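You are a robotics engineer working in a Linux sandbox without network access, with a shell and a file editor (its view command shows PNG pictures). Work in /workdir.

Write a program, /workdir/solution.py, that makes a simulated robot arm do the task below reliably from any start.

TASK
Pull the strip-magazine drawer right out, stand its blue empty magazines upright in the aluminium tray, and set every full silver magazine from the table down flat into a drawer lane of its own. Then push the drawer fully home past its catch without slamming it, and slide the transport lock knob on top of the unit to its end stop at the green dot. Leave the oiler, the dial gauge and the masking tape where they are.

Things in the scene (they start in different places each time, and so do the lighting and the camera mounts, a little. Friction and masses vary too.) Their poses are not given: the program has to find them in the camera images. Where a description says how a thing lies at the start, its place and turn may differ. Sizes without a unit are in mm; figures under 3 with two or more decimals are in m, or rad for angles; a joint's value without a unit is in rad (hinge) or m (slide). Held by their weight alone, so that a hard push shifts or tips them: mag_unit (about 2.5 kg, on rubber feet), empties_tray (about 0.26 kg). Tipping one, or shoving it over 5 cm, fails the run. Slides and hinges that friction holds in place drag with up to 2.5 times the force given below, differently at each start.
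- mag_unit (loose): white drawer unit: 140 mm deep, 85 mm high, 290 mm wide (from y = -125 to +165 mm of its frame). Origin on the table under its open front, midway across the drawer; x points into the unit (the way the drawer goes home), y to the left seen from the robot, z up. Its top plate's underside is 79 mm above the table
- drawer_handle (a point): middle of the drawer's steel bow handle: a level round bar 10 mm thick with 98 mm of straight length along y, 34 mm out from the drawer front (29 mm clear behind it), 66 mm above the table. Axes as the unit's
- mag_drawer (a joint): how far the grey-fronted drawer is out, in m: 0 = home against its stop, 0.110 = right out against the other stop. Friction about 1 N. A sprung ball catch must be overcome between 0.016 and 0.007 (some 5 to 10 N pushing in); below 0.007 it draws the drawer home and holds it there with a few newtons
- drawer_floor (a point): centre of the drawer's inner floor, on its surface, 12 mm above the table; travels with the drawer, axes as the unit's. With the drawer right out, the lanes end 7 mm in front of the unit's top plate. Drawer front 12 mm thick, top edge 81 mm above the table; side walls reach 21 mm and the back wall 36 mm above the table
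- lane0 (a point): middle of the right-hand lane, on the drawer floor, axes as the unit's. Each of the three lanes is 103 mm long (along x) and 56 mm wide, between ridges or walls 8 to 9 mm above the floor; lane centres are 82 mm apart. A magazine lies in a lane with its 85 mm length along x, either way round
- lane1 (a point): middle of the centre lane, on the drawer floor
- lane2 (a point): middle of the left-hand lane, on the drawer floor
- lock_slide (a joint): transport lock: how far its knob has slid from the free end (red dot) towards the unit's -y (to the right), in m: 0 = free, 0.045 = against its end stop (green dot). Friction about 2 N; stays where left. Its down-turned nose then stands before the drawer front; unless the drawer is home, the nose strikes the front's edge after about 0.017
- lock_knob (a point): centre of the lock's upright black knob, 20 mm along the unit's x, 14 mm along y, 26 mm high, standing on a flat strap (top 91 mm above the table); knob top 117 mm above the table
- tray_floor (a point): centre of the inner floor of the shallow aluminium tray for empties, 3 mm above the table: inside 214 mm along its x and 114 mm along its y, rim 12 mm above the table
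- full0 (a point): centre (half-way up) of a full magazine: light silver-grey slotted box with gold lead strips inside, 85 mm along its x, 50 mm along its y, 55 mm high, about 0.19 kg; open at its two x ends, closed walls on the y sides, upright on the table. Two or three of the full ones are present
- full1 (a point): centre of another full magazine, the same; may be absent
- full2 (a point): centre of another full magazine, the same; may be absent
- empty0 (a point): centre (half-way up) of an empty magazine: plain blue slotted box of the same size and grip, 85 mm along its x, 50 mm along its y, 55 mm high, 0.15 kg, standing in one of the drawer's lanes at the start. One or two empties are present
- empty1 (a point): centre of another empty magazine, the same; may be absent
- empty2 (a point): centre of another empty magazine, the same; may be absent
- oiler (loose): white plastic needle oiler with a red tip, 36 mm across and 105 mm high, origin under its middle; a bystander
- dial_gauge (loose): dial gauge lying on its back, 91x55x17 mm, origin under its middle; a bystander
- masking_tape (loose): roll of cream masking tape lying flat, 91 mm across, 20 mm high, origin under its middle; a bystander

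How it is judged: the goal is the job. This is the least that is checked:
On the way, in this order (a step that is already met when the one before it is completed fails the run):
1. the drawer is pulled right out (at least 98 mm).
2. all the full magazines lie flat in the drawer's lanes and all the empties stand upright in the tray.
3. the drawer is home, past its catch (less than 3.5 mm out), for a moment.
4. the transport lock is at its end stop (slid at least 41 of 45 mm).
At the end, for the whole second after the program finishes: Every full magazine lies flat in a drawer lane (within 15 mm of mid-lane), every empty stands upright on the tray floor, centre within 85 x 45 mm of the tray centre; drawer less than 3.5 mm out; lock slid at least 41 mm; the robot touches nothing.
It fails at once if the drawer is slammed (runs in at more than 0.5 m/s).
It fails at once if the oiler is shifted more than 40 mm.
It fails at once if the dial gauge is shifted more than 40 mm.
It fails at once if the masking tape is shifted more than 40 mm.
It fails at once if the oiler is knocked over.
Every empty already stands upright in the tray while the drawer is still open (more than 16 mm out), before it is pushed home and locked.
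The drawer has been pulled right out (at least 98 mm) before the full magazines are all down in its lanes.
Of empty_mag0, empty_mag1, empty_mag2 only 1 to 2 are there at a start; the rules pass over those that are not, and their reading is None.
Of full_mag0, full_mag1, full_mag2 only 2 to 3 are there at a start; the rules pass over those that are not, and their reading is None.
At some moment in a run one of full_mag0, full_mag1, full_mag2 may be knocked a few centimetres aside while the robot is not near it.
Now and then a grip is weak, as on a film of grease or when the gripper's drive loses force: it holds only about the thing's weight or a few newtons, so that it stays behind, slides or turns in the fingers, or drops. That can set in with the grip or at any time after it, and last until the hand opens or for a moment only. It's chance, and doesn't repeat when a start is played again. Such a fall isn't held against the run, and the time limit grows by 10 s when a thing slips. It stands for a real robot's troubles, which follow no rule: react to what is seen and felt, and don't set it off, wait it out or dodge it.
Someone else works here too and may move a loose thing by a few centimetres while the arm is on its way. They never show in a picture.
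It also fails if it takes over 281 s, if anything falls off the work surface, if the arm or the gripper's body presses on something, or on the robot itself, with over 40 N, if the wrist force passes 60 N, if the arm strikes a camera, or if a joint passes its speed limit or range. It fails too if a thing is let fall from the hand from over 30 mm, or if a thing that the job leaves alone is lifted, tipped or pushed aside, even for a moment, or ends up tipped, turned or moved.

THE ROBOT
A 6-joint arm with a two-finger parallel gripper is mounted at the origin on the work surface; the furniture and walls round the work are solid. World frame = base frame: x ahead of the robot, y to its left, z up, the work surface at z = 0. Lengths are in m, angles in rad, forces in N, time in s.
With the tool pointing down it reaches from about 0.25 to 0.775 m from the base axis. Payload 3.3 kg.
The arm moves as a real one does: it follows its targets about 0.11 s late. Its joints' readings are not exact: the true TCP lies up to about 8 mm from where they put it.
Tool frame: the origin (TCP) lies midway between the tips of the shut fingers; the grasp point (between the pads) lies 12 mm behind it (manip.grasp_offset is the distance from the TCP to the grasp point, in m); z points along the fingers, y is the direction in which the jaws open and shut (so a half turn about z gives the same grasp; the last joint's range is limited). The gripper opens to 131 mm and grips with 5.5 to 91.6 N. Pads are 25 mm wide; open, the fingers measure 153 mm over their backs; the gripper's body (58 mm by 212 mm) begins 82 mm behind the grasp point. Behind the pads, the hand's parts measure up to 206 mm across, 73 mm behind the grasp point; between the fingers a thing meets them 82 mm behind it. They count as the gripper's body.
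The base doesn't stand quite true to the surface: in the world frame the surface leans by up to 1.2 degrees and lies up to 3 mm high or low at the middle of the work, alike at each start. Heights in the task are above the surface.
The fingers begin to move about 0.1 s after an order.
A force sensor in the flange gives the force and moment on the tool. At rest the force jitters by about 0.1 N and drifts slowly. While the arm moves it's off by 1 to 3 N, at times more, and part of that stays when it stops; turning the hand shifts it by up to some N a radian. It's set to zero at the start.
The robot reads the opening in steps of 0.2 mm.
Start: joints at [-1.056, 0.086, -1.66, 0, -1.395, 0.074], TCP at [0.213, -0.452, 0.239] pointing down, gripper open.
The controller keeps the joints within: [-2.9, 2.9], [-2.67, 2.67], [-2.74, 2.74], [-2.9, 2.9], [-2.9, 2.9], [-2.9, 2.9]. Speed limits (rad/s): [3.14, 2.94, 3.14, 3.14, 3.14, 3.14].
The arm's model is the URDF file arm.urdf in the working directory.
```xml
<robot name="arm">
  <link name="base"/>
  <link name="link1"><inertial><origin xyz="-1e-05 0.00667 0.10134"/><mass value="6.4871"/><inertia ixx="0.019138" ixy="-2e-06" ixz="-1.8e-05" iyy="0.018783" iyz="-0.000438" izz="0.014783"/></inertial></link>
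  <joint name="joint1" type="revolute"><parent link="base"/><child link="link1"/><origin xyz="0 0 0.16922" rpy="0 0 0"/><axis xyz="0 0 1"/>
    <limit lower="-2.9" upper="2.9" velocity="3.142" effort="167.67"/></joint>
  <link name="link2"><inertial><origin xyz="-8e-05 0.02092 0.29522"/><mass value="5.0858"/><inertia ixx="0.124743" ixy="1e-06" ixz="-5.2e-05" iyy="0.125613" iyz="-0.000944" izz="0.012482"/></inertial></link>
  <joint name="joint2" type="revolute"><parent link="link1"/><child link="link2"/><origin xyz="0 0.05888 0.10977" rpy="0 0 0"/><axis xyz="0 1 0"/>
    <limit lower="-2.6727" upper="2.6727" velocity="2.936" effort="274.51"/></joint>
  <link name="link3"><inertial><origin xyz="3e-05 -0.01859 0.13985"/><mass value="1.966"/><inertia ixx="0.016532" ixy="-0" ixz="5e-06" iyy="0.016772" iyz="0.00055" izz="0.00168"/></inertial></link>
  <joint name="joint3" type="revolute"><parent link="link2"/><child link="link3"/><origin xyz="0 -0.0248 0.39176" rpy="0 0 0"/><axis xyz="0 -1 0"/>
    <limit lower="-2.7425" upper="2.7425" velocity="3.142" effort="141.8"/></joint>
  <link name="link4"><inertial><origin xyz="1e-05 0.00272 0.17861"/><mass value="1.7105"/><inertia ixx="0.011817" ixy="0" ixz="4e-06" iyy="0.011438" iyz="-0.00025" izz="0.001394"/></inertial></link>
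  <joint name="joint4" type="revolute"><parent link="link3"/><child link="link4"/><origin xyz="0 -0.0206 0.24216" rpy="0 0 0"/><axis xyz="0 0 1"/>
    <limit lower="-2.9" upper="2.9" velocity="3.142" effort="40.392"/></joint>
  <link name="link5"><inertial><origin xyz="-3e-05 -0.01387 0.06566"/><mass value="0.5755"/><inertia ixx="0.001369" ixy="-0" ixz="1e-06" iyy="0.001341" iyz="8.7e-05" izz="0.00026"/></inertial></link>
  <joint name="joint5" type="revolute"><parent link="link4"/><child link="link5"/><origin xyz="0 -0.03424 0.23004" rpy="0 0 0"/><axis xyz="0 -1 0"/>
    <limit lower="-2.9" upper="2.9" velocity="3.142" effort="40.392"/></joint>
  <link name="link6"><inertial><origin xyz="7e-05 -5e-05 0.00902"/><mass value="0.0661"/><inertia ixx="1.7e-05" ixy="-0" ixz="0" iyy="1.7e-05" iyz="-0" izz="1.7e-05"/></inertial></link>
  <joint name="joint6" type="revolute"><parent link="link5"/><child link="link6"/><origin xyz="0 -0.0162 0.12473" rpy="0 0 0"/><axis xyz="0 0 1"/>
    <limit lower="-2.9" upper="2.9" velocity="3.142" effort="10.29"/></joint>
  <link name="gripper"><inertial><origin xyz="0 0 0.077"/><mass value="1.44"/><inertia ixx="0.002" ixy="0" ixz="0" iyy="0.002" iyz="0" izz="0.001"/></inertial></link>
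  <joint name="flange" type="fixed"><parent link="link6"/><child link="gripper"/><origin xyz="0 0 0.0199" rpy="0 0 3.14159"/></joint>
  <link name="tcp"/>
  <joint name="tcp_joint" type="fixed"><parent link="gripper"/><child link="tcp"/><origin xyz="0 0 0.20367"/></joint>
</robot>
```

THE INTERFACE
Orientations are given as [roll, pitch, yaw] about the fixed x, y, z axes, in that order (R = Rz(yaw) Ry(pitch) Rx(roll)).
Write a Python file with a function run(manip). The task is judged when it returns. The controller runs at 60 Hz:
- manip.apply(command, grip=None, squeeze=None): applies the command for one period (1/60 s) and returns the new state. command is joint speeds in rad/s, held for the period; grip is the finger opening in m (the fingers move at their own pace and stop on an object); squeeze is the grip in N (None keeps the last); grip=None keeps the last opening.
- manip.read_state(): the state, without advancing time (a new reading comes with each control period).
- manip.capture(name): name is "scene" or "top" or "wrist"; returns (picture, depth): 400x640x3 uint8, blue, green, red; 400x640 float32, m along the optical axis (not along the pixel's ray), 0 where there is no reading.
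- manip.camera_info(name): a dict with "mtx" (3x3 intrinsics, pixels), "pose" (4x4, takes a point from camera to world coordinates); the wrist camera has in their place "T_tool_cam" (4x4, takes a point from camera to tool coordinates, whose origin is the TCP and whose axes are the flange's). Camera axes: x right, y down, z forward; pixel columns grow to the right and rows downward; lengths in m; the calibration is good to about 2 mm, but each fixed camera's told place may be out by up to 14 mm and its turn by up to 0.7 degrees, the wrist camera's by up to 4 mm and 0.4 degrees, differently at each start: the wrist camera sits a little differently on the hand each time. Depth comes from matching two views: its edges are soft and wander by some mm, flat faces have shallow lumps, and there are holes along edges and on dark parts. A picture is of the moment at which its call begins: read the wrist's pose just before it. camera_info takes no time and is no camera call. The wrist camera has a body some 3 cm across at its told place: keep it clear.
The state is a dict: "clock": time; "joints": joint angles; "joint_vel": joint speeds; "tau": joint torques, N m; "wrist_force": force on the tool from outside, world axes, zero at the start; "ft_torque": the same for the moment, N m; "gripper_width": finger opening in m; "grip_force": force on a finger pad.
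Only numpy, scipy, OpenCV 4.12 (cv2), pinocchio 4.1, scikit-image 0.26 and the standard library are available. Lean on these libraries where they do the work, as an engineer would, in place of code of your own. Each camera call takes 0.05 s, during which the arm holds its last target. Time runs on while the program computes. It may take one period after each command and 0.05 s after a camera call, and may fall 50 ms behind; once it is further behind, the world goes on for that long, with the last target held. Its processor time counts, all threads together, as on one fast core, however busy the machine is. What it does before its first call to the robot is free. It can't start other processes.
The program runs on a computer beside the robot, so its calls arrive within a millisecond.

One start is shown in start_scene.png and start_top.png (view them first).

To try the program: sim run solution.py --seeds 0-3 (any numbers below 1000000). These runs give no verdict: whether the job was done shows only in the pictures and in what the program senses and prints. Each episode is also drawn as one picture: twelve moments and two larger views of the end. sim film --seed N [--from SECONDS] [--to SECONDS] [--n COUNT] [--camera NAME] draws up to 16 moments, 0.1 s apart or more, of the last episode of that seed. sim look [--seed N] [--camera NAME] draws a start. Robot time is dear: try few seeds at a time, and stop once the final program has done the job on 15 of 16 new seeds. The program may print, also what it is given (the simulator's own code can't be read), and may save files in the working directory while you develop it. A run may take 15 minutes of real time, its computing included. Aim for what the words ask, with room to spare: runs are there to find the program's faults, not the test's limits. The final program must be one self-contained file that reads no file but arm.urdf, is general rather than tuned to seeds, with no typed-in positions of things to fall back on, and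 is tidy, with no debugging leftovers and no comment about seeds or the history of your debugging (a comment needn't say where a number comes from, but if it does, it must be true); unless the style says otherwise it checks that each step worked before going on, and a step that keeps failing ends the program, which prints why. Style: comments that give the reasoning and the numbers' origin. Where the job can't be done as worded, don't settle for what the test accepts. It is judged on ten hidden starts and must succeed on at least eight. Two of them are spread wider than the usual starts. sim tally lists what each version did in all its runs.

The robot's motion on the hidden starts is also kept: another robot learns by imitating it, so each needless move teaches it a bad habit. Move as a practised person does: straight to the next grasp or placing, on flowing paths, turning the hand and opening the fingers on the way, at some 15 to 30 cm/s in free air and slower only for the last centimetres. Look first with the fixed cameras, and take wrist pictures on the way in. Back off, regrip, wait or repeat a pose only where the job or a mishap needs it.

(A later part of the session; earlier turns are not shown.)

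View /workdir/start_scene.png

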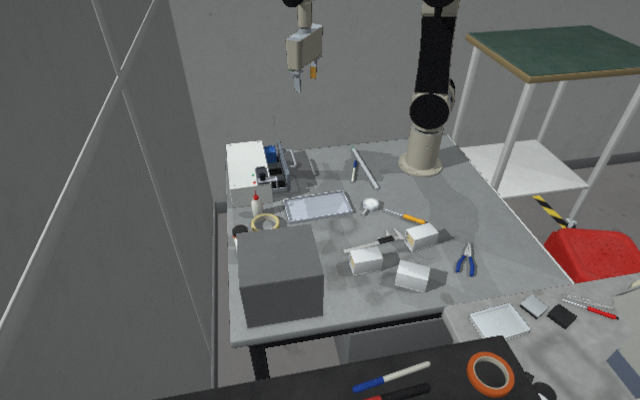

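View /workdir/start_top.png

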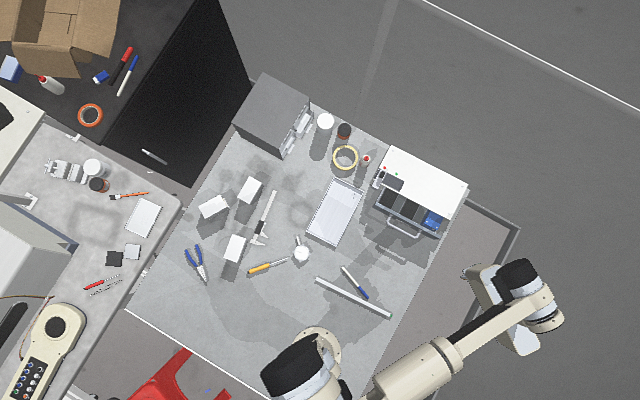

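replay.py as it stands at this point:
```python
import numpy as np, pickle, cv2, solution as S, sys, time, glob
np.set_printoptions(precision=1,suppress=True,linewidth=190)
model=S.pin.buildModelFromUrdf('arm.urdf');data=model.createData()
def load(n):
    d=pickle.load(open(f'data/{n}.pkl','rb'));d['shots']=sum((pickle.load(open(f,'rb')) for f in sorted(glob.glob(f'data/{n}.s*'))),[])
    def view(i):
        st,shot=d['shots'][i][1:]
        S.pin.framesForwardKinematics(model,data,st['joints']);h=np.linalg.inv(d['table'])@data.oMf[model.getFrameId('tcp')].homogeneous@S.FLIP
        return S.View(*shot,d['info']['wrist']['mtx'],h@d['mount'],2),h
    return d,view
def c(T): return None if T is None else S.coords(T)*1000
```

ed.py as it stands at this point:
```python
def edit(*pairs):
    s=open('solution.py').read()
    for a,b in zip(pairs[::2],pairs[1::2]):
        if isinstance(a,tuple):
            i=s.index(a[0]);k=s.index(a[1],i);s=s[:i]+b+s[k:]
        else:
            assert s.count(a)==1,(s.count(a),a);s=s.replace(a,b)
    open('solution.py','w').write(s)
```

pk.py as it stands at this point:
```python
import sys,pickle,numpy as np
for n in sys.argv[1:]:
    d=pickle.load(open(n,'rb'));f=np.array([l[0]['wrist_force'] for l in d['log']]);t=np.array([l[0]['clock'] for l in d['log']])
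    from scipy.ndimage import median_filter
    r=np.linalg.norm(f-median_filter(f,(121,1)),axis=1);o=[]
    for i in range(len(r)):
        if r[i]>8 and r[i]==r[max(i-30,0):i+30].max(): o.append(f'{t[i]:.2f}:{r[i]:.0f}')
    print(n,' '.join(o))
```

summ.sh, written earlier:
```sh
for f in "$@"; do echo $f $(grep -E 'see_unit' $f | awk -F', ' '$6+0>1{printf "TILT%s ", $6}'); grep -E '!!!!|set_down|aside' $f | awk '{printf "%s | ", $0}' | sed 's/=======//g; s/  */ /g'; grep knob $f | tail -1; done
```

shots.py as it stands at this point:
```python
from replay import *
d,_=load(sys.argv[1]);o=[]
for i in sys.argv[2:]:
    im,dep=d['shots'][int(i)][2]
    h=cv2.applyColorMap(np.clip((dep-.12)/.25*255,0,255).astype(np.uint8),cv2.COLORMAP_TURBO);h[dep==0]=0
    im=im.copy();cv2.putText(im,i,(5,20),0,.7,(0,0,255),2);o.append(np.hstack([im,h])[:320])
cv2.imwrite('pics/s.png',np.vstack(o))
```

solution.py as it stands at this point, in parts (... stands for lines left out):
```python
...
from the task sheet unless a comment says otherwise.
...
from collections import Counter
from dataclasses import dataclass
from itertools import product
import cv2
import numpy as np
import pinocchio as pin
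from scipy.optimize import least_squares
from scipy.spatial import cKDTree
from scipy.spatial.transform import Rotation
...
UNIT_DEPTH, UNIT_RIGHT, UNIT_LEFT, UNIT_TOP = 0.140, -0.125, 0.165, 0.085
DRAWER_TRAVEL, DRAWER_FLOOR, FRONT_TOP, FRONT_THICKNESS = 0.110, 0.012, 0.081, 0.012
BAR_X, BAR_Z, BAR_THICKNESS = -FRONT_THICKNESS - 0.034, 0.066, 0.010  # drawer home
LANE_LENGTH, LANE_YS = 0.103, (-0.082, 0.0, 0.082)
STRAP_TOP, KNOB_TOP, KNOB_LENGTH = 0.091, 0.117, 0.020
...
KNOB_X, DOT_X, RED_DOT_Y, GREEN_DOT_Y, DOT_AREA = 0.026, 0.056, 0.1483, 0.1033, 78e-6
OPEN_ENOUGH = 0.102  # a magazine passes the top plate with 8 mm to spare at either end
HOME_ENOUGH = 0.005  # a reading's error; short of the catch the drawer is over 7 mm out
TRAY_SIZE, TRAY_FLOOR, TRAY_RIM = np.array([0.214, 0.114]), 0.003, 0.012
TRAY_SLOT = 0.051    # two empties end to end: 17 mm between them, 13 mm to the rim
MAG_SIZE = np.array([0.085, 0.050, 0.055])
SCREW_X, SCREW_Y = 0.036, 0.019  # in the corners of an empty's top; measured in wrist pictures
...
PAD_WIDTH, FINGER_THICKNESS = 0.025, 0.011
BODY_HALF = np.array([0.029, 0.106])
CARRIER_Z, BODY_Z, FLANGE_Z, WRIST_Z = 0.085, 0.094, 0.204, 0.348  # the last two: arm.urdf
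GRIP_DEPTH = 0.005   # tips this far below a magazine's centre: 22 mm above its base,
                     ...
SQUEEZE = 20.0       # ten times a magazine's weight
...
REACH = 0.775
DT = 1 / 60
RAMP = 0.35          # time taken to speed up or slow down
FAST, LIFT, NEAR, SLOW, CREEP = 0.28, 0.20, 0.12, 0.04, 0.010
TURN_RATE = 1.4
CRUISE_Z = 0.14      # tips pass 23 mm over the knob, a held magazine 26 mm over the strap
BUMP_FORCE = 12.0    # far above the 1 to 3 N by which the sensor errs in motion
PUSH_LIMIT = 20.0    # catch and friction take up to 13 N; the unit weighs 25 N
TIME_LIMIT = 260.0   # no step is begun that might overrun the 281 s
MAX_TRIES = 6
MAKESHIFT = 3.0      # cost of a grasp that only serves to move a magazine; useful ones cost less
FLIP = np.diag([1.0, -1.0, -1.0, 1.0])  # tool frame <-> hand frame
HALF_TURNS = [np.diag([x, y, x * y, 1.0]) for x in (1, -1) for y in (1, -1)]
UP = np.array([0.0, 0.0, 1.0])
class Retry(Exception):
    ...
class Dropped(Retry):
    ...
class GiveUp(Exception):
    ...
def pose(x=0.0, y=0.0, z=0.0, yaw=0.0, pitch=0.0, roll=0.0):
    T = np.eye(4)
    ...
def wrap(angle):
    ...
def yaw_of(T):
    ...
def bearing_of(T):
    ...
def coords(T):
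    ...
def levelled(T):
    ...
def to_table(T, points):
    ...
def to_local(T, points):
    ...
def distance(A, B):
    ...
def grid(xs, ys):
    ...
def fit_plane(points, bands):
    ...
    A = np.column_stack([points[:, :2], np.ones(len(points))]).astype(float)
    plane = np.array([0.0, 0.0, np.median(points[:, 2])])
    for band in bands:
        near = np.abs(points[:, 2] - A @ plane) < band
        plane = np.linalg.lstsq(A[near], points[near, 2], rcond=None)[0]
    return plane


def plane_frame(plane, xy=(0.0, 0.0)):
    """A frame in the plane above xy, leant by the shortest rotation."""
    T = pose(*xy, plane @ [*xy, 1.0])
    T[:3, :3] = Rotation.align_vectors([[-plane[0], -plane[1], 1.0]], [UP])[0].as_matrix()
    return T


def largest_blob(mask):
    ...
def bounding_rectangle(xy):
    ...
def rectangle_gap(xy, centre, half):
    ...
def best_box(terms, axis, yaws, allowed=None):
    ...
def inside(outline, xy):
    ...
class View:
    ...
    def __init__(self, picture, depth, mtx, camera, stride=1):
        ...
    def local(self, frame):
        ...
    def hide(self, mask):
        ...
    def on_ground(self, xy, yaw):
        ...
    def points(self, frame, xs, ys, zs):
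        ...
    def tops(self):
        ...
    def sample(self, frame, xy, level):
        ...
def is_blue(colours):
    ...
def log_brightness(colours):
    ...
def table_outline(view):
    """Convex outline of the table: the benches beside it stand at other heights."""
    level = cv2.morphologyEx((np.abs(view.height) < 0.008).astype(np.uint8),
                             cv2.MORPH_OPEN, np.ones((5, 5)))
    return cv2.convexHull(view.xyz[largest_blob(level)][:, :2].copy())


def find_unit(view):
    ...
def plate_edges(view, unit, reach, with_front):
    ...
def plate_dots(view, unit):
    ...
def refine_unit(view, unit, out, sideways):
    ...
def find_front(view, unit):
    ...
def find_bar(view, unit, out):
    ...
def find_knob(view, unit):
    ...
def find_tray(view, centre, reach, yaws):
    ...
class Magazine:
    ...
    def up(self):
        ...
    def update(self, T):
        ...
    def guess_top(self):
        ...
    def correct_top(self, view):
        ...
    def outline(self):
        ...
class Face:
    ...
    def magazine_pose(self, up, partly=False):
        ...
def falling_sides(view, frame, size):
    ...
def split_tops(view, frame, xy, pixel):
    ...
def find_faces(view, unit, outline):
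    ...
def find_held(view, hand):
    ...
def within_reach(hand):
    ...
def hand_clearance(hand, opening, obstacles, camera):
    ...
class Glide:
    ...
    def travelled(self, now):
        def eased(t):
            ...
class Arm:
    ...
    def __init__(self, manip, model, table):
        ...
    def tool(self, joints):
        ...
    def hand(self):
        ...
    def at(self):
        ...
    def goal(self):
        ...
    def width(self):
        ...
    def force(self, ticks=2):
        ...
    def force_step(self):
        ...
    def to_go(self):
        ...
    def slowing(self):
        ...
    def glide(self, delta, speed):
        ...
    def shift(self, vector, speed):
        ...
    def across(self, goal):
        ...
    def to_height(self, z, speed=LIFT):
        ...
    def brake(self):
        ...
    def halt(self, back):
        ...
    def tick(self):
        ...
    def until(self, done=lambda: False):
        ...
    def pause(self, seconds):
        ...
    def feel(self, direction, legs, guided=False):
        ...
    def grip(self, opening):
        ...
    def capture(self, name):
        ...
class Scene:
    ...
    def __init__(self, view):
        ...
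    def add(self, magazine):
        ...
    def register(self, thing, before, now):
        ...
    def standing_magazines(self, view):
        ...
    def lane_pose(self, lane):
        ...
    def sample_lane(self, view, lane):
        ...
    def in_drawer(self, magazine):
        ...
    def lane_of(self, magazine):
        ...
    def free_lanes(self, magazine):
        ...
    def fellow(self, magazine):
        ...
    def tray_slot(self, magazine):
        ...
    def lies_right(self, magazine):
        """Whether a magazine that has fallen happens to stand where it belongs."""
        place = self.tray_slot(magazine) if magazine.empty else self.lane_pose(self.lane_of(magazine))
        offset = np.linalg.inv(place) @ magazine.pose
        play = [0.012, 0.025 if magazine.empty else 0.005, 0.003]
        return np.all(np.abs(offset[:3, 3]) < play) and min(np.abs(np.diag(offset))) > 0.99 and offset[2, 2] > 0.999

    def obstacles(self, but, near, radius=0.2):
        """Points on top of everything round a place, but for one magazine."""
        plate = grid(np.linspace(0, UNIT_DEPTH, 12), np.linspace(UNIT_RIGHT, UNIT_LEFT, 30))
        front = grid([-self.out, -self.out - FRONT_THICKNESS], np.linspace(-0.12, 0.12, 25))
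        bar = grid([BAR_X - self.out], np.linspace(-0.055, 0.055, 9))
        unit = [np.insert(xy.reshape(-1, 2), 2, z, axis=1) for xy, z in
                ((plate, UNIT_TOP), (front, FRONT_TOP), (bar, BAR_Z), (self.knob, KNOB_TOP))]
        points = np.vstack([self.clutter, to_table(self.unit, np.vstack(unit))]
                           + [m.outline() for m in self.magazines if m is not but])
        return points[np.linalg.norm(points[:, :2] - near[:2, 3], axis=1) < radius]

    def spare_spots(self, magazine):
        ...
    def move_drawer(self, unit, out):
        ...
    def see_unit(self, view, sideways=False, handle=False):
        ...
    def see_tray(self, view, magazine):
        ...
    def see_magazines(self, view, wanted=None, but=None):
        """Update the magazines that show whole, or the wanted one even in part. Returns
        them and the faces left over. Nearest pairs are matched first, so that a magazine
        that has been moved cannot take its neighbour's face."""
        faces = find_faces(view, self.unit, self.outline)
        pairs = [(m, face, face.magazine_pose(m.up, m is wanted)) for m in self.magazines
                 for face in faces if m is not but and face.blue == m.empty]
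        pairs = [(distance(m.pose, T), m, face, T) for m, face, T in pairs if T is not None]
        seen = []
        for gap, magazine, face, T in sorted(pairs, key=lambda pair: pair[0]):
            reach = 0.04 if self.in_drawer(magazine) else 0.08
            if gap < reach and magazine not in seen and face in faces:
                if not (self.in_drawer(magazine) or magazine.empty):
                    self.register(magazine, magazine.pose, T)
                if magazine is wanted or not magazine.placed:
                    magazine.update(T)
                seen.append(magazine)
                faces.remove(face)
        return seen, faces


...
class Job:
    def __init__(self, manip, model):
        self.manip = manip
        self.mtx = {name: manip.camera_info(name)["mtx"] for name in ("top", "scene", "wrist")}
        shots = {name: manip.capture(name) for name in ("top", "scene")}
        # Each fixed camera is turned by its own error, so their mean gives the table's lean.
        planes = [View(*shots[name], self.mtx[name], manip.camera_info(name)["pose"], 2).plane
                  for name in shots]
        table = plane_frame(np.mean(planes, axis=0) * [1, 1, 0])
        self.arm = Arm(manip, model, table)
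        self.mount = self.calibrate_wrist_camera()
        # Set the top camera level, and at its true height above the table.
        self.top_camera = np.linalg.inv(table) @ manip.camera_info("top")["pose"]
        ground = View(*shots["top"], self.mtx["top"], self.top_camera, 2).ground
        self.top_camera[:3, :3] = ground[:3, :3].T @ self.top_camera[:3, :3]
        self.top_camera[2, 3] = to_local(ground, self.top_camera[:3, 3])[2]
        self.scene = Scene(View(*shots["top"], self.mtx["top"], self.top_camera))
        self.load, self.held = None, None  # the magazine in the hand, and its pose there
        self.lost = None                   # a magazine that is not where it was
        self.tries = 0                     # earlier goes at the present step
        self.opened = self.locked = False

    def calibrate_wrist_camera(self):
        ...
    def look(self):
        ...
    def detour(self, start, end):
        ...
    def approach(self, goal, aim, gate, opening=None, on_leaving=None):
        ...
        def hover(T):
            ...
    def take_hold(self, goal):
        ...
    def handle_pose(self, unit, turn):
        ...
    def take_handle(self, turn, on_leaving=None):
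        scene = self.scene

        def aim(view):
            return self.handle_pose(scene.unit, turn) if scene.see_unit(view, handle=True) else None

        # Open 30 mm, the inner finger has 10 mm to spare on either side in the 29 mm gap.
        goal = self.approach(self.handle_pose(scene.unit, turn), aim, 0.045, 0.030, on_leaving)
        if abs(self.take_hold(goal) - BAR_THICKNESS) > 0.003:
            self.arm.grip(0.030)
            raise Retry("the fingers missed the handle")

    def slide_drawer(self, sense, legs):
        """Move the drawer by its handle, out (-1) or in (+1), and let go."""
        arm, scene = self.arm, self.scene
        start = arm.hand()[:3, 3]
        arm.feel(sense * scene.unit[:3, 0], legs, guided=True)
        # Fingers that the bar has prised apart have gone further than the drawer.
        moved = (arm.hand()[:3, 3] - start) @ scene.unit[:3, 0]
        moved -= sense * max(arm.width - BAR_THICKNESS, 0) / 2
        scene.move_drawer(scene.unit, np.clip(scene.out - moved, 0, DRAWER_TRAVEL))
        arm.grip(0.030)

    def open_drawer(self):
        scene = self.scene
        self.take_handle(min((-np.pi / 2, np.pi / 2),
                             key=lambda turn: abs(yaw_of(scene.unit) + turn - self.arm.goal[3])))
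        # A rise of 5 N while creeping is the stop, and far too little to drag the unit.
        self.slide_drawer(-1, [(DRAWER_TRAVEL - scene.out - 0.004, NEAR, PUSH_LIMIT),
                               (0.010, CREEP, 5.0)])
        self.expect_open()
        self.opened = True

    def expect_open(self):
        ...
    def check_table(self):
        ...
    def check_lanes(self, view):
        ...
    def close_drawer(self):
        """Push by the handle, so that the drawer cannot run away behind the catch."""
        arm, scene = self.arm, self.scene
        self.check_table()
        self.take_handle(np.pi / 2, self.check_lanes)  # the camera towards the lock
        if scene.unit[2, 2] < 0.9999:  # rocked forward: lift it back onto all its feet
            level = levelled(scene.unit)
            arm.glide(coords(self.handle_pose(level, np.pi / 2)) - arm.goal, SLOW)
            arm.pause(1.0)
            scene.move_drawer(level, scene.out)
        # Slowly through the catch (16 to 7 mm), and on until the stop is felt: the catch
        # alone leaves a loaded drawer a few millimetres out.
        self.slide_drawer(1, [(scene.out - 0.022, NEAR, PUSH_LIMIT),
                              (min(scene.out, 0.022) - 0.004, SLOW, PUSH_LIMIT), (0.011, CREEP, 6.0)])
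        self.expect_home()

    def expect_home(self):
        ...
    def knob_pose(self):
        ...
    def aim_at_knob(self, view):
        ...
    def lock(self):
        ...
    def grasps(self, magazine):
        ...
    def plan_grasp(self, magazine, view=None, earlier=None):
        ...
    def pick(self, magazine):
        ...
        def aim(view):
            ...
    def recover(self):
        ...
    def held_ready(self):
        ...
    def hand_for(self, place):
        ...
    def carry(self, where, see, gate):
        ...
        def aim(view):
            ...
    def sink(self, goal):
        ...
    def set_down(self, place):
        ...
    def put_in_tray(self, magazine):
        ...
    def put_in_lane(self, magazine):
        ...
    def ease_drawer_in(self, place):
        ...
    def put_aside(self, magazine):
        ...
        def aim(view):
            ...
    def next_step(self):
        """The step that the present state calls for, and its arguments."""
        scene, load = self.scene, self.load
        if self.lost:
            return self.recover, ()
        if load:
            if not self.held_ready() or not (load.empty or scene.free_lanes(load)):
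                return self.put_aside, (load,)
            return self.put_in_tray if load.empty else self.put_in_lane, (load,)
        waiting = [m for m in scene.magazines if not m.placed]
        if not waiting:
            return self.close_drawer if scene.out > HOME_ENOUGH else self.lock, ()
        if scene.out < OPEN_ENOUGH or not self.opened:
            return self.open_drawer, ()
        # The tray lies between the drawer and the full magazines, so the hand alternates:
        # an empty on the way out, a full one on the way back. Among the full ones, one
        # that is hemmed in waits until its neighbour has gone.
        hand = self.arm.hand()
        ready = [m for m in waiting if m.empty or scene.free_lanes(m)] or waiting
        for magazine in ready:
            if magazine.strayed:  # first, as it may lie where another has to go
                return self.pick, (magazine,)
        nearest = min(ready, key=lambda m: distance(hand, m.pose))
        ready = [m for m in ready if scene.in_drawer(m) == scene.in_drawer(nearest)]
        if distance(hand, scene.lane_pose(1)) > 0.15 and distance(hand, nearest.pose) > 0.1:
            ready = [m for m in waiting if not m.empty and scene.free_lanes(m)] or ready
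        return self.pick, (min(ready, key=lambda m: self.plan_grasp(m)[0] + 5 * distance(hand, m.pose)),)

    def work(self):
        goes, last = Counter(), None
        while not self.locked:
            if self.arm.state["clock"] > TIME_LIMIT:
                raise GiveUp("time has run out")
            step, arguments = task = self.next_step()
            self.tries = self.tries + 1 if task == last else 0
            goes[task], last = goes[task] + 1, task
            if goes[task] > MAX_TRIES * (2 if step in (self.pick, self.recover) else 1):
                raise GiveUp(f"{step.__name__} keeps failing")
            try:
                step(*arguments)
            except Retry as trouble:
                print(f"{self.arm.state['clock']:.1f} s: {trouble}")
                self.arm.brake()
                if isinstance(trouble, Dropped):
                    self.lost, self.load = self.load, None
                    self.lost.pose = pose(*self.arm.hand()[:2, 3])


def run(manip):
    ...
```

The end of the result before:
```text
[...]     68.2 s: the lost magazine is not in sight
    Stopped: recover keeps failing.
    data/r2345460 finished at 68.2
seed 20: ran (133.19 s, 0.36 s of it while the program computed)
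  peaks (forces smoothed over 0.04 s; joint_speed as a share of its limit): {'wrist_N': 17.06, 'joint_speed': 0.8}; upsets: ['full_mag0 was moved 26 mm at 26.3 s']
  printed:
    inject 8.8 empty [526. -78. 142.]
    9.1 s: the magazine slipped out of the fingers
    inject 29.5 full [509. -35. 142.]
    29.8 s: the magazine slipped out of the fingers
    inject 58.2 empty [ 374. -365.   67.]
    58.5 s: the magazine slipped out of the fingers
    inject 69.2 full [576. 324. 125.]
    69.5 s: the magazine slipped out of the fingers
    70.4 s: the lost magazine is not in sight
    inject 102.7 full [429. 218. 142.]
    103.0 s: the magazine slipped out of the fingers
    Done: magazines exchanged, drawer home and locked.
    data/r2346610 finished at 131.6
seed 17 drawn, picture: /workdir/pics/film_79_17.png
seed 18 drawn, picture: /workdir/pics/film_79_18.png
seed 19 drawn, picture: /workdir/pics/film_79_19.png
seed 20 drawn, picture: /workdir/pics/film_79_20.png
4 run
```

```bash
cd /workdir && echo 17; cut -c1-200 data/r2344777.txt | awk -F- '$1>51 && $1<53.3';  echo 19; cut -c1-220 data/r2345460.txt | grep -E '====|!!!!|look' | tail -40; echo 20;  cut -c1-200 data/r2346610.txt | grep -E '====|!!!!'; python3 - <<'E'
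from replay import *
ims=[]
for n,ks in (('r2344777',(-5,-1)),('r2345460',(-12,-11,-10,-2))):
    d,_=load(n)
    for i in ks:
        im=d['shots'][i][2][0].copy();cv2.putText(im,d['shots'][i][0]+str(i),(5,20),0,.7,(0,0,255),2);ims.append(im)
cv2.imwrite('pics/s.png',np.vstack([np.hstack(ims[i:i+2]) for i in (0,2,4)]))
E
```

View /workdir/pics/s.png

```text
17
 51.34- 51.44 look (32, [473.9, -148.6, 142.8, -547.4, -1.8], [1.7, 0.0, 5.1, 0.0, 3.6, 0.0])
 51.44- 51.44 see_unit (False, [475.2, -324.0, 5.8, -522.0, 0.0], 109.4)
 51.71- 51.81 look (33, [466.7, -220.1, 139.0, -524.2, -2.4], [1.5, 0.0, 4.2, 0.0, 4.9, 0.0])
 51.81- 51.81 see_unit (True, [475.0, -325.1, 5.6, -519.4, 0.0], 109.4)
 52.67- 52.73 look (34, [467.2, -224.1, 161.3, -521.1, -2.9], '')
 52.73- 52.73 see_unit (True, [475.4, -324.8, 5.6, -520.6, 0.0], 109.4)
 52.73- 52.73 see_magazines [(0, [425.1, -296.0, 45.1, -520.6, 0.0, 0.0])]
 51.99- 52.73 recover =======
 52.73- 52.77 plan_grasp (np.float64(1.76), [0.0, 0.0, -5.0, -3141.6, -0.0, 0.0], np.float64(0.07), np.float64(0.0035))
 52.77- 52.88 look (35, [467.3, -223.6, 161.3, -520.2, -2.6], '')
 52.88- 52.88 see_unit (True, [475.4, -324.8, 5.6, -520.5, 0.0], 109.4)
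 52.88- 52.88 see_magazines [(0, [425.1, -296.0, 45.1, -520.5, 0.0, 0.0]), (0, [447.1, -243.7, 47.8, 2618.1, -4.5, -42.7])]
 52.88- 52.95 plan_grasp (np.float64(4.68), [15.0, 0.0, -5.0, -3141.6, -0.0, 0.0], np.float64(0.07), np.float64(-0.0))
 52.73- 52.95 pick !!!! there is no room for the hand round a magazine
 52.95- 52.95 plan_grasp (np.float64(1.77), [0.0, 0.0, -5.0, -3141.6, -0.0, 0.0], np.float64(0.07), np.float64(0.0035))
 52.95- 53.05 look (36, [467.3, -223.6, 161.3, -516.5, -2.6], '')
 53.05- 53.05 see_unit (True, [475.4, -324.7, 5.6, -520.1, 0.0], 109.4)
 53.05- 53.05 see_magazines [(0, [448.2, -244.1, 47.9, 2618.3, -4.3, -42.8]), (0, [425.1, -296.0, 45.1, -520.1, 0.0, 0.0])]
 53.05- 53.14 plan_grasp (np.float64(5.32), [15.0, 0.0, -5.0, -3141.6, -0.0, 0.0], np.float64(0.07), np.float64(-0.001))
 52.95- 53.14 pick !!!! there is no room for the hand round a magazine
 53.14- 53.14 plan_grasp (np.float64(1.95), [0.0, 0.0, -5.0, -3141.6, -0.0, 0.0], np.float64(0.07), np.float64(0.0032))
 53.14- 53.24 look (37, [463.2, -229.3, 160.6, -517.9, -0.6], '')
 53.24- 53.24 see_unit (True, [475.4, -324.8, 5.6, -520.6, 0.0], 109.4)
 53.24- 53.24 see_magazines [(0, [425.1, -296.0, 45.1, -520.6, 0.0, 0.0]), (0, [445.8, -243.9, 47.9, 2618.0, -5.5, -42.7])]
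 53.24- 53.31 plan_grasp (np.float64(4.29), [15.0, 0.0, -5.0, -3141.6, -0.0, 0.0], np.float64(0.07), np.float64(0.0005))
 53.14- 53.31 pick !!!! there is no room for the hand round a magazine
19
 41.32- 41.42 look (25, [453.3, 46.5, 141.6, -697.0, -3.0], [0.0, 0.0, 5.0, 0.0, 2.8, 0.0])
 41.75- 41.85 look (26, [473.0, -5.3, 129.3, -485.4, -11.0], [-0.0, 0.0, 5.0, 0.0, 3.6, 0.0])
 39.58- 43.45 put_in_tray =======
 44.53- 44.63 look (27, [542.0, 110.0, 142.8, -530.9, -9.9], '')
 45.07- 45.17 look (28, [580.1, 174.5, 122.1, -559.9, -8.1], '')
 43.45- 46.20 pick =======
 46.20- 46.67 put_in_lane !!!! the magazine slipped out of the fingers
 47.40- 47.45 look (29, [576.7, 174.1, 160.0, -543.3, -0.7], '')
 46.67- 47.45 recover =======
 47.45- 47.55 look (30, [576.5, 174.3, 160.0, -542.8, -0.4], '')
 47.95- 48.05 look (31, [578.4, 176.6, 124.4, -512.7, -7.0], '')
 47.45- 49.20 pick =======
 51.05- 51.15 look (32, [456.0, -124.5, 142.2, -551.8, -0.7], [0.1, 0.0, 5.3, 0.0, 0.9, 0.0])
 51.43- 51.53 look (33, [428.9, -193.5, 138.7, -551.6, -7.3], [0.1, 0.0, 5.3, 0.0, 2.4, 0.0])
 49.20- 53.32 put_in_lane =======
 55.53- 55.63 look (34, [527.6, 231.4, 143.0, -698.6, -10.0], '')
 56.07- 56.17 look (35, [543.9, 304.6, 122.2, -718.1, -7.5], '')
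 53.32- 57.18 pick =======
 59.73- 59.75 look !!!! the magazine slipped out of the fingers
 57.18- 59.75 put_in_lane !!!! the magazine slipped out of the fingers
 60.72- 60.77 look (36, [406.8, -182.9, 161.3, -554.9, -3.1], '')
 59.75- 60.77 recover !!!! the lost magazine is not in sight
 61.67- 61.72 look (37, [373.2, -161.6, 212.5, -555.5, -5.3], '')
 60.77- 61.72 recover !!!! the lost magazine is not in sight
 62.63- 62.68 look (38, [338.9, -139.2, 261.6, -554.7, -3.5], '')
 61.72- 62.68 recover !!!! the lost magazine is not in sight
 63.58- 63.63 look (39, [305.8, -117.2, 311.8, -554.8, -4.3], '')
 62.68- 63.63 recover !!!! the lost magazine is not in sight
 64.57- 64.62 look (40, [405.7, -178.6, 308.1, -553.4, 6.7], '')
 63.63- 64.62 recover !!!! the lost magazine is not in sight
 65.22- 65.27 look (41, [374.7, -161.6, 312.7, -557.2, -8.9], '')
 64.62- 65.27 recover !!!! the lost magazine is not in sight
 65.87- 65.92 look (42, [340.3, -139.1, 310.5, -554.6, -1.8], '')
 65.27- 65.92 recover !!!! the lost magazine is not in sight
 66.53- 66.58 look (43, [305.3, -116.6, 310.9, -554.7, -2.7], '')
 65.92- 66.58 recover !!!! the lost magazine is not in sight
 67.52- 67.57 look (44, [405.7, -178.4, 308.2, -553.5, 6.5], '')
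 66.58- 67.57 recover !!!! the lost magazine is not in sight
 68.17- 68.22 look (45, [374.5, -162.2, 312.7, -557.3, -8.8], '')
 67.57- 68.22 recover !!!! the lost magazine is not in sight
20
  0.23-  4.28 open_drawer =======
  4.28-  7.36 pick =======
  7.36-  9.07 put_in_tray !!!! the magazine slipped out of the fingers
  9.07-  9.79 recover =======
  9.79- 12.49 pick =======
 12.49- 17.41 put_aside =======
 17.41- 21.32 pick =======
 21.32- 24.74 put_in_tray =======
 24.74- 27.89 pick =======
 27.89- 29.81 put_in_lane !!!! the magazine slipped out of the fingers
 29.81- 30.82 recover =======
 30.82- 33.08 pick =======
 33.08- 37.51 put_aside =======
 37.51- 41.58 pick =======
 41.58- 48.09 put_aside =======
 48.09- 52.04 pick =======
 52.04- 55.31 put_in_lane =======
 55.31- 57.76 pick =======
 57.76- 58.51 put_in_tray !!!! the magazine slipped out of the fingers
 58.51- 59.42 recover =======
 59.42- 61.06 pick =======
 61.06- 65.03 put_in_tray =======
 65.03- 68.39 pick =======
 68.39- 69.46 put_in_lane !!!! the magazine slipped out of the fingers
 69.46- 70.47 recover !!!! the lost magazine is not in sight
 70.47- 71.42 recover =======
 71.42- 73.61 pick =======
 73.61- 79.33 put_aside =======
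 79.33- 83.39 pick =======
 83.39- 88.64 put_aside =======
 88.64- 92.42 pick =======
 92.42- 96.83 put_in_lane =======
 96.83-101.29 pick =======
101.29-103.04 put_in_lane !!!! the magazine slipped out of the fingers
103.04-104.06 recover =======
104.06-106.71 pick =======
106.71-111.31 put_aside =======
111.31-115.17 pick =======
115.17-121.51 put_in_lane =======
121.51-127.17 close_drawer =======
127.17-131.61 lock =======
```

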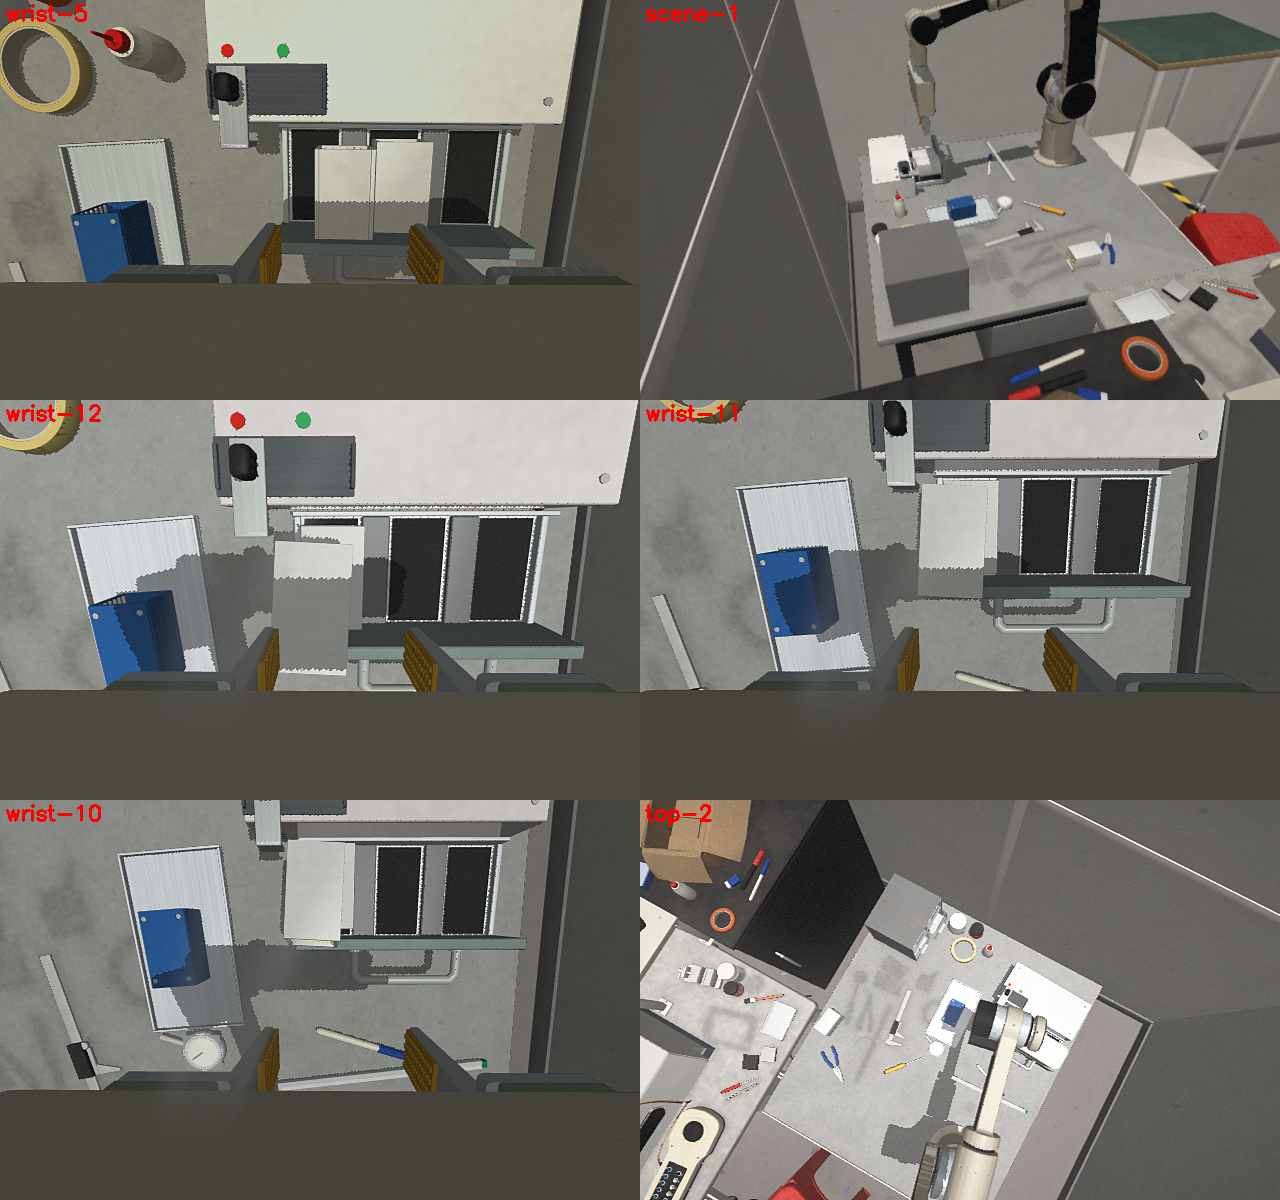

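```bash
cd /workdir && cat > e13.py <<'E'
from ed import edit
edit('''        pairs = [(distance(m.pose, T), m, face, T) for m, face, T in pairs if T is not None]
''','''        pairs = [(np.linalg.norm((m.pose - T)[:3, 3]), m, face, T)
                 for m, face, T in pairs if T is not None]
''',
'''        self.tries = 0                     # earlier goes at the present step
''','''        self.task, self.tries = None, 0    # the present step, and earlier goes at it
''',
'''        for magazine in ready:
            if magazine.strayed:''','''        if self.tries >= 2:  # one that has failed three times running lets the others go first
            ready = [m for m in ready if self.task != (self.pick, (m,))] or ready
        for magazine in ready:
            if magazine.strayed:''',
'''            ready = [m for m in waiting if not m.empty and scene.free_lanes(m)] or ready
''','''            ready = [m for m in waiting if not m.empty and scene.free_lanes(m)] or ready
''',
('''        # The tray lies between the drawer''','''    def work(self):'''),'''        return self.pick, (self.next_magazine(waiting),)

    def next_magazine(self, waiting):
        scene, hand = self.scene, self.arm.hand()
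        ready = [m for m in waiting if m.empty or scene.free_lanes(m)] or waiting
        if self.tries >= 2:  # one that has failed three times running lets the others go first
            ready = [m for m in ready if self.task != (self.pick, (m,))] or ready
        for magazine in ready:
            if magazine.strayed:  # first, as it may lie where another has to go
                return magazine
        # The tray lies between the drawer and the full magazines, so the hand alternates:
        # an empty on the way out, a full one on the way back.
        at_drawer = distance(hand, scene.lane_pose(1)) < 0.15
        ready = [m for m in ready if scene.in_drawer(m) == at_drawer] or ready
        # One that is hemmed in costs more, and so waits until its neighbour has gone.
        return min(ready, key=lambda m: self.plan_grasp(m)[0] + 5 * distance(hand, m.pose))

''',
'goes, last = Counter(), None','goes = Counter()',
'''            self.tries = self.tries + 1 if task == last else 0
            goes[task], last = goes[task] + 1, task
''','''            self.task, self.tries = task, self.tries + 1 if task == self.task else 0
            goes[task] += 1
''')
E
python3 e13.py; awk 'length>100{print FILENAME": "FNR": "$0}' solution.py; python3 -m pyflakes solution.py 2>&1 | head; grep -n "at_drawer" solution.py
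```

```text
solution.py: 390:     xy = view.points(unit, (KNOB_X - 0.018, KNOB_X + 0.018), (GREEN_DOT_Y - 0.015, RED_DOT_Y + 0.015),
solution.py: 904:         place = self.tray_slot(magazine) if magazine.empty else self.lane_pose(self.lane_of(magazine))
solution.py: 907:         return np.all(np.abs(offset[:3, 3]) < play) and min(np.abs(np.diag(offset))) > 0.99 and offset[2, 2] > 0.999
solution.py: 1158:         view = View(*self.arm.capture("top")[1], self.mtx["top"], pose(*scene.offset) @ self.top_camera)
solution.py: 1201:                               (min(scene.out, 0.022) - 0.004, SLOW, PUSH_LIMIT), (0.011, CREEP, 6.0)])
solution.py: 1254:             for (cost, lean), along, play in product(leans, (0, -0.015, 0.015), (0.020, 0.014, 0.009)):
solution.py: 1271:         options = [(cost - 0.4 * (earlier is not None and np.allclose(grasp, earlier)), grasp, opening)
solution.py: 1397:         self.carry(lambda: scene.tray_slot(magazine), lambda view: scene.see_tray(view, magazine), 0.065)
solution.py: 1403:         lane = min(scene.free_lanes(magazine), key=lambda k: distance(scene.lane_pose(k), magazine.pose))
solution.py: 1406:         self.carry(lambda: scene.lane_pose(lane) @ nudge, lambda view: scene.see_unit(view, sideways=True), 0.085)
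solution.py: 1436:         rest[:3, :3] = Rotation.align_vectors([UP], [np.sign(rising[up]) * np.eye(3)[up]])[0].as_matrix()
solution.py:1402:9: local variable 'arm' is assigned to but never used
1489:        at_drawer = distance(hand, scene.lane_pose(1)) < 0.15
1490:        ready = [m for m in ready if scene.in_drawer(m) == at_drawer] or ready
```

```bash
cd /workdir && cat > e14.py <<'E'
from ed import edit
edit('''    xy = view.points(unit, (KNOB_X - 0.018, KNOB_X + 0.018), (GREEN_DOT_Y - 0.015, RED_DOT_Y + 0.015),
''','''    xy = view.points(unit, (KNOB_X - 0.018, KNOB_X + 0.018),
                     (GREEN_DOT_Y - 0.015, RED_DOT_Y + 0.015),
''',
('''        place = self.tray_slot(magazine) if magazine.empty''','''    def obstacles'''),'''        if magazine.empty:
            place, play = self.tray_slot(magazine), [0.012, 0.025, 0.003]
        else:
            place, play = self.lane_pose(self.lane_of(magazine)), [0.012, 0.005, 0.003]
        offset = np.linalg.inv(place) @ magazine.pose
        square = abs(offset[0, 0]) > 0.99 and offset[2, 2] > 0.999  # within 8 and 2.5 degrees
        return square and np.all(np.abs(offset[:3, 3]) < play)

''',
'''        view = View(*self.arm.capture("top")[1], self.mtx["top"], pose(*scene.offset) @ self.top_camera)
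''','''        _, shot = self.arm.capture("top")
        view = View(*shot, self.mtx["top"], pose(*scene.offset) @ self.top_camera)
''',
'''SLOW, PUSH_LIMIT), (0.011, CREEP, 6.0)])''','''SLOW, PUSH_LIMIT),
                              (0.011, CREEP, 6.0)])''',
'''            for (cost, lean), along, play in product(leans, (0, -0.015, 0.015), (0.020, 0.014, 0.009)):
''','''            shifts, plays = (0, -0.015, 0.015), (0.020, 0.014, 0.009)
            for (cost, lean), along, play in product(leans, shifts, plays):
''',
'''        options = [(cost - 0.4 * (earlier is not None and np.allclose(grasp, earlier)), grasp, opening)
                   for cost, grasp, opening in self.grasps(magazine)]
''','''        options = [(cost - 0.4 * np.array_equal(grasp, earlier), grasp, opening)
                   for cost, grasp, opening in self.grasps(magazine)]
''',
'''        self.carry(lambda: scene.tray_slot(magazine), lambda view: scene.see_tray(view, magazine), 0.065)
''','''        self.carry(lambda: scene.tray_slot(magazine),
                   lambda view: scene.see_tray(view, magazine), gate=0.065)
''',
'''        arm, scene = self.arm, self.scene
        lane = min(scene.free_lanes(magazine), key=lambda k: distance(scene.lane_pose(k), magazine.pose))
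''','''        scene = self.scene
        lane = min(scene.free_lanes(magazine),
                   key=lambda k: distance(scene.lane_pose(k), magazine.pose))
''',
'''        self.carry(lambda: scene.lane_pose(lane) @ nudge, lambda view: scene.see_unit(view, sideways=True), 0.085)
''','''        self.carry(lambda: scene.lane_pose(lane) @ nudge,
                   lambda view: scene.see_unit(view, sideways=True), gate=0.085)
''',
'''        rest[:3, :3] = Rotation.align_vectors([UP], [np.sign(rising[up]) * np.eye(3)[up]])[0].as_matrix()
''','''        rest[:3, :3] = rotation_onto(UP, np.sign(rising[up]) * np.eye(3)[up])
''',
'''    T[:3, :3] = Rotation.align_vectors([[-plane[0], -plane[1], 1.0]], [UP])[0].as_matrix()
''','''    T[:3, :3] = rotation_onto([-plane[0], -plane[1], 1.0], UP)
''',
'''def plane_frame(plane, xy=(0.0, 0.0)):
    """A frame in the plane above xy, leant by the shortest rotation."""''','''def rotation_onto(goal, vector):
    """The shortest rotation that turns a vector towards a goal direction."""
    return Rotation.align_vectors([goal], [vector])[0].as_matrix()


def plane_frame(plane, xy=(0.0, 0.0)):
    """A frame in the plane above xy."""''',
'''        """Convex outline''' if False else '''"""Convex outline of the table: the benches beside it stand at other heights."""''','''"""Convex outline of the table: the largest patch at its level."""''')
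E
python3 e14.py; awk 'length>100{print FILENAME": "FNR": "$0}' solution.py; python3 -m pyflakes solution.py; rm -f data/r*; python3 mkdev.py; sim run dev.py --seeds 223,216,220,207 | cut -c1-200; sh summ.sh data/r*.txt; python3 pk.py data/r*.pkl
```

```text
seed 223: ran (38.86 s, 0.36 s of it while the program computed)
  peaks (forces smoothed over 0.04 s; joint_speed as a share of its limit): {'wrist_N': 15.92, 'joint_speed': 0.65}; upsets: ['full_mag1 was moved 23 mm at 11.8 s']
  printed:
    Done: magazines exchanged, drawer home and locked.
    data/r2348278 finished at 37.2
seed 216: ran (45.57 s, 0.23 s of it while the program computed)
  peaks (forces smoothed over 0.04 s; joint_speed as a share of its limit): {'wrist_N': 24.5, 'joint_speed': 0.63}; upsets: ['full_mag1 was moved 17 mm at 12.3 s', 'full_mag2 knocked at 18.2 s']
  printed:
    Done: magazines exchanged, drawer home and locked.
    data/r2348439 finished at 44.1
seed 220: ran (45.83 s, 0.35 s of it while the program computed)
  peaks (forces smoothed over 0.04 s; joint_speed as a share of its limit): {'wrist_N': 21.01, 'joint_speed': 0.59}; upsets: ['full_mag2 knocked at 8.3 s']
  printed:
    Done: magazines exchanged, drawer home and locked.
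    data/r2348415 finished at 44.3
seed 207: ran (50.73 s, 0.15 s of it while the program computed)
  peaks (forces smoothed over 0.04 s; joint_speed as a share of its limit): {'wrist_N': 13.46, 'joint_speed': 0.56}; upsets: ['full_mag0 was moved 16 mm at 11.9 s', 'full_mag1 knocked at 46.0 s']
  printed:
    Done: magazines exchanged, drawer home and locked.
    data/r2348679 finished at 49.3
seed 207 drawn, picture: /workdir/pics/film_83_207.png
seed 216 drawn, picture: /workdir/pics/film_83_216.png
seed 220 drawn, picture: /workdir/pics/film_83_220.png
seed 223 drawn, picture: /workdir/pics/film_83_223.png
4 run
data/r2348278.txt
 9.47- 10.88 set_down [0.5, 0.1, 0.3] | 17.00- 18.43 set_down [0.6, 0.0, 0.0] | 25.65- 27.10 set_down [0.5, -0.1, -0.2] |  37.27- 37.27 aim_at_knob [0.02616735 0.10424612]
data/r2348415.txt
 9.78- 11.08 set_down [0.4, 0.1, 1.4] | 18.20- 19.68 set_down [0.4, -0.1, -0.5] | 24.30- 25.60 set_down [0.4, 0.0, 1.4] | 32.83- 34.28 set_down [0.5, -0.0, -0.1] |  44.34- 44.34 aim_at_knob [0.02535202 0.10424349]
data/r2348439.txt
 9.68- 11.03 set_down [0.5, 0.1, 0.9] | 18.22- 19.68 set_down [0.5, -0.2, -0.3] | 24.22- 25.55 set_down [0.4, 0.2, 1.1] | 32.72- 34.13 set_down [0.5, -0.0, 0.1] |  44.17- 44.17 aim_at_knob [0.02606504 0.10426873]
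data/r2348679.txt
 9.77- 11.10 set_down [0.5, 0.2, 1.1] | 17.70- 19.03 set_down [0.5, 0.0, 1.0] | 26.05- 27.48 set_down [0.5, -0.0, -0.0] | 37.70- 38.87 set_down [2.2, -0.2, -1.0] |  49.33- 49.33 aim_at_knob [0.02559127 0.1040337 ]
data/r2348278.pkl 2.85:9 10.70:13 31.61:16 32.48:9 35.29:12
data/r2348415.pkl 4.22:11 10.90:20 25.42:25 37.92:9 38.81:15 42.48:13 43.41:11
data/r2348439.pkl 2.88:9 4.13:9 10.85:19 14.57:9 25.37:28 37.72:8 38.67:15 39.40:8 42.35:12
data/r2348679.pkl 3.33:12 4.20:9 10.90:10 38.70:12 43.37:14 48.37:9
```

```bash
cd /workdir && md5sum solution.py; sim run solution.py --seeds 100-103 | cut -c1-230; sim run solution.py --seeds 104-107 | cut -c1-230
```

```text
63c83479760ab1eebda96bbb2572e847  solution.py
seed 100: ran (48.1 s, 0.12 s of it while the program computed)
  peaks (forces smoothed over 0.04 s; joint_speed as a share of its limit): {'wrist_N': 14.1, 'joint_speed': 0.57}; upsets: ['full_mag2 knocked at 8.1 s']
  printed:
    Done: magazines exchanged, drawer home and locked.
seed 101: ran (46.31 s, 0.24 s of it while the program computed)
  peaks (forces smoothed over 0.04 s; joint_speed as a share of its limit): {'wrist_N': 14.86, 'joint_speed': 0.67}; upsets: ['full_mag1 knocked at 30.4 s']
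  printed:
    Done: magazines exchanged, drawer home and locked.
seed 102: ran (51.95 s, 0.27 s of it while the program computed)
  peaks (forces smoothed over 0.04 s; joint_speed as a share of its limit): {'wrist_N': 18.11, 'joint_speed': 0.54}; upsets: ['full_mag2 knocked at 10.8 s', 'full_mag0 was moved 26 mm at 12.3 s']
  printed:
    42.4 s: the drawer is still 15 mm out
    Done: magazines exchanged, drawer home and locked.
seed 103: ran (57.87 s, 0.13 s of it while the program computed)
  peaks (forces smoothed over 0.04 s; joint_speed as a share of its limit): {'wrist_N': 16.18, 'joint_speed': 0.58}; upsets: ['full_mag0 was moved 18 mm at 12.5 s', 'full_mag1 knocked at 25.1 s']
  printed:
    14.7 s: the magazine slipped out of the fingers
    Done: magazines exchanged, drawer home and locked.
seed 100 drawn, picture: /workdir/pics/film_87_100.png
seed 101 drawn, picture: /workdir/pics/film_87_101.png
seed 102 drawn, picture: /workdir/pics/film_87_102.png
seed 103 drawn, picture: /workdir/pics/film_87_103.png
4 run
seed 104: ran (38.56 s, 0.36 s of it while the program computed)
  peaks (forces smoothed over 0.04 s; joint_speed as a share of its limit): {'wrist_N': 14.67, 'joint_speed': 0.58}
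  printed:
    Done: magazines exchanged, drawer home and locked.
seed 105: ran (55.12 s, 0.38 s of it while the program computed)
  peaks (forces smoothed over 0.04 s; joint_speed as a share of its limit): {'wrist_N': 14.03, 'joint_speed': 0.57}; upsets: ['full_mag0 was moved 29 mm at 26.6 s', 'full_mag1 knocked at 29.1 s']
  printed:
    Done: magazines exchanged, drawer home and locked.
seed 106: ran (53.38 s, 0.22 s of it while the program computed)
  peaks (forces smoothed over 0.04 s; joint_speed as a share of its limit): {'wrist_N': 17.01, 'joint_speed': 0.63}
  printed:
    32.8 s: the magazine slipped out of the fingers
    Done: magazines exchanged, drawer home and locked.
seed 107: ran (44.53 s, 0.26 s of it while the program computed)
  peaks (forces smoothed over 0.04 s; joint_speed as a share of its limit): {'wrist_N': 20.24, 'joint_speed': 0.58}
  printed:
    34.5 s: the drawer is still 15 mm out
    Done: magazines exchanged, drawer home and locked.
seed 104 drawn, picture: /workdir/pics/film_91_104.png
seed 105 drawn, picture: /workdir/pics/film_91_105.png
seed 106 drawn, picture: /workdir/pics/film_91_106.png
seed 107 drawn, picture: /workdir/pics/film_91_107.png
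4 run
```

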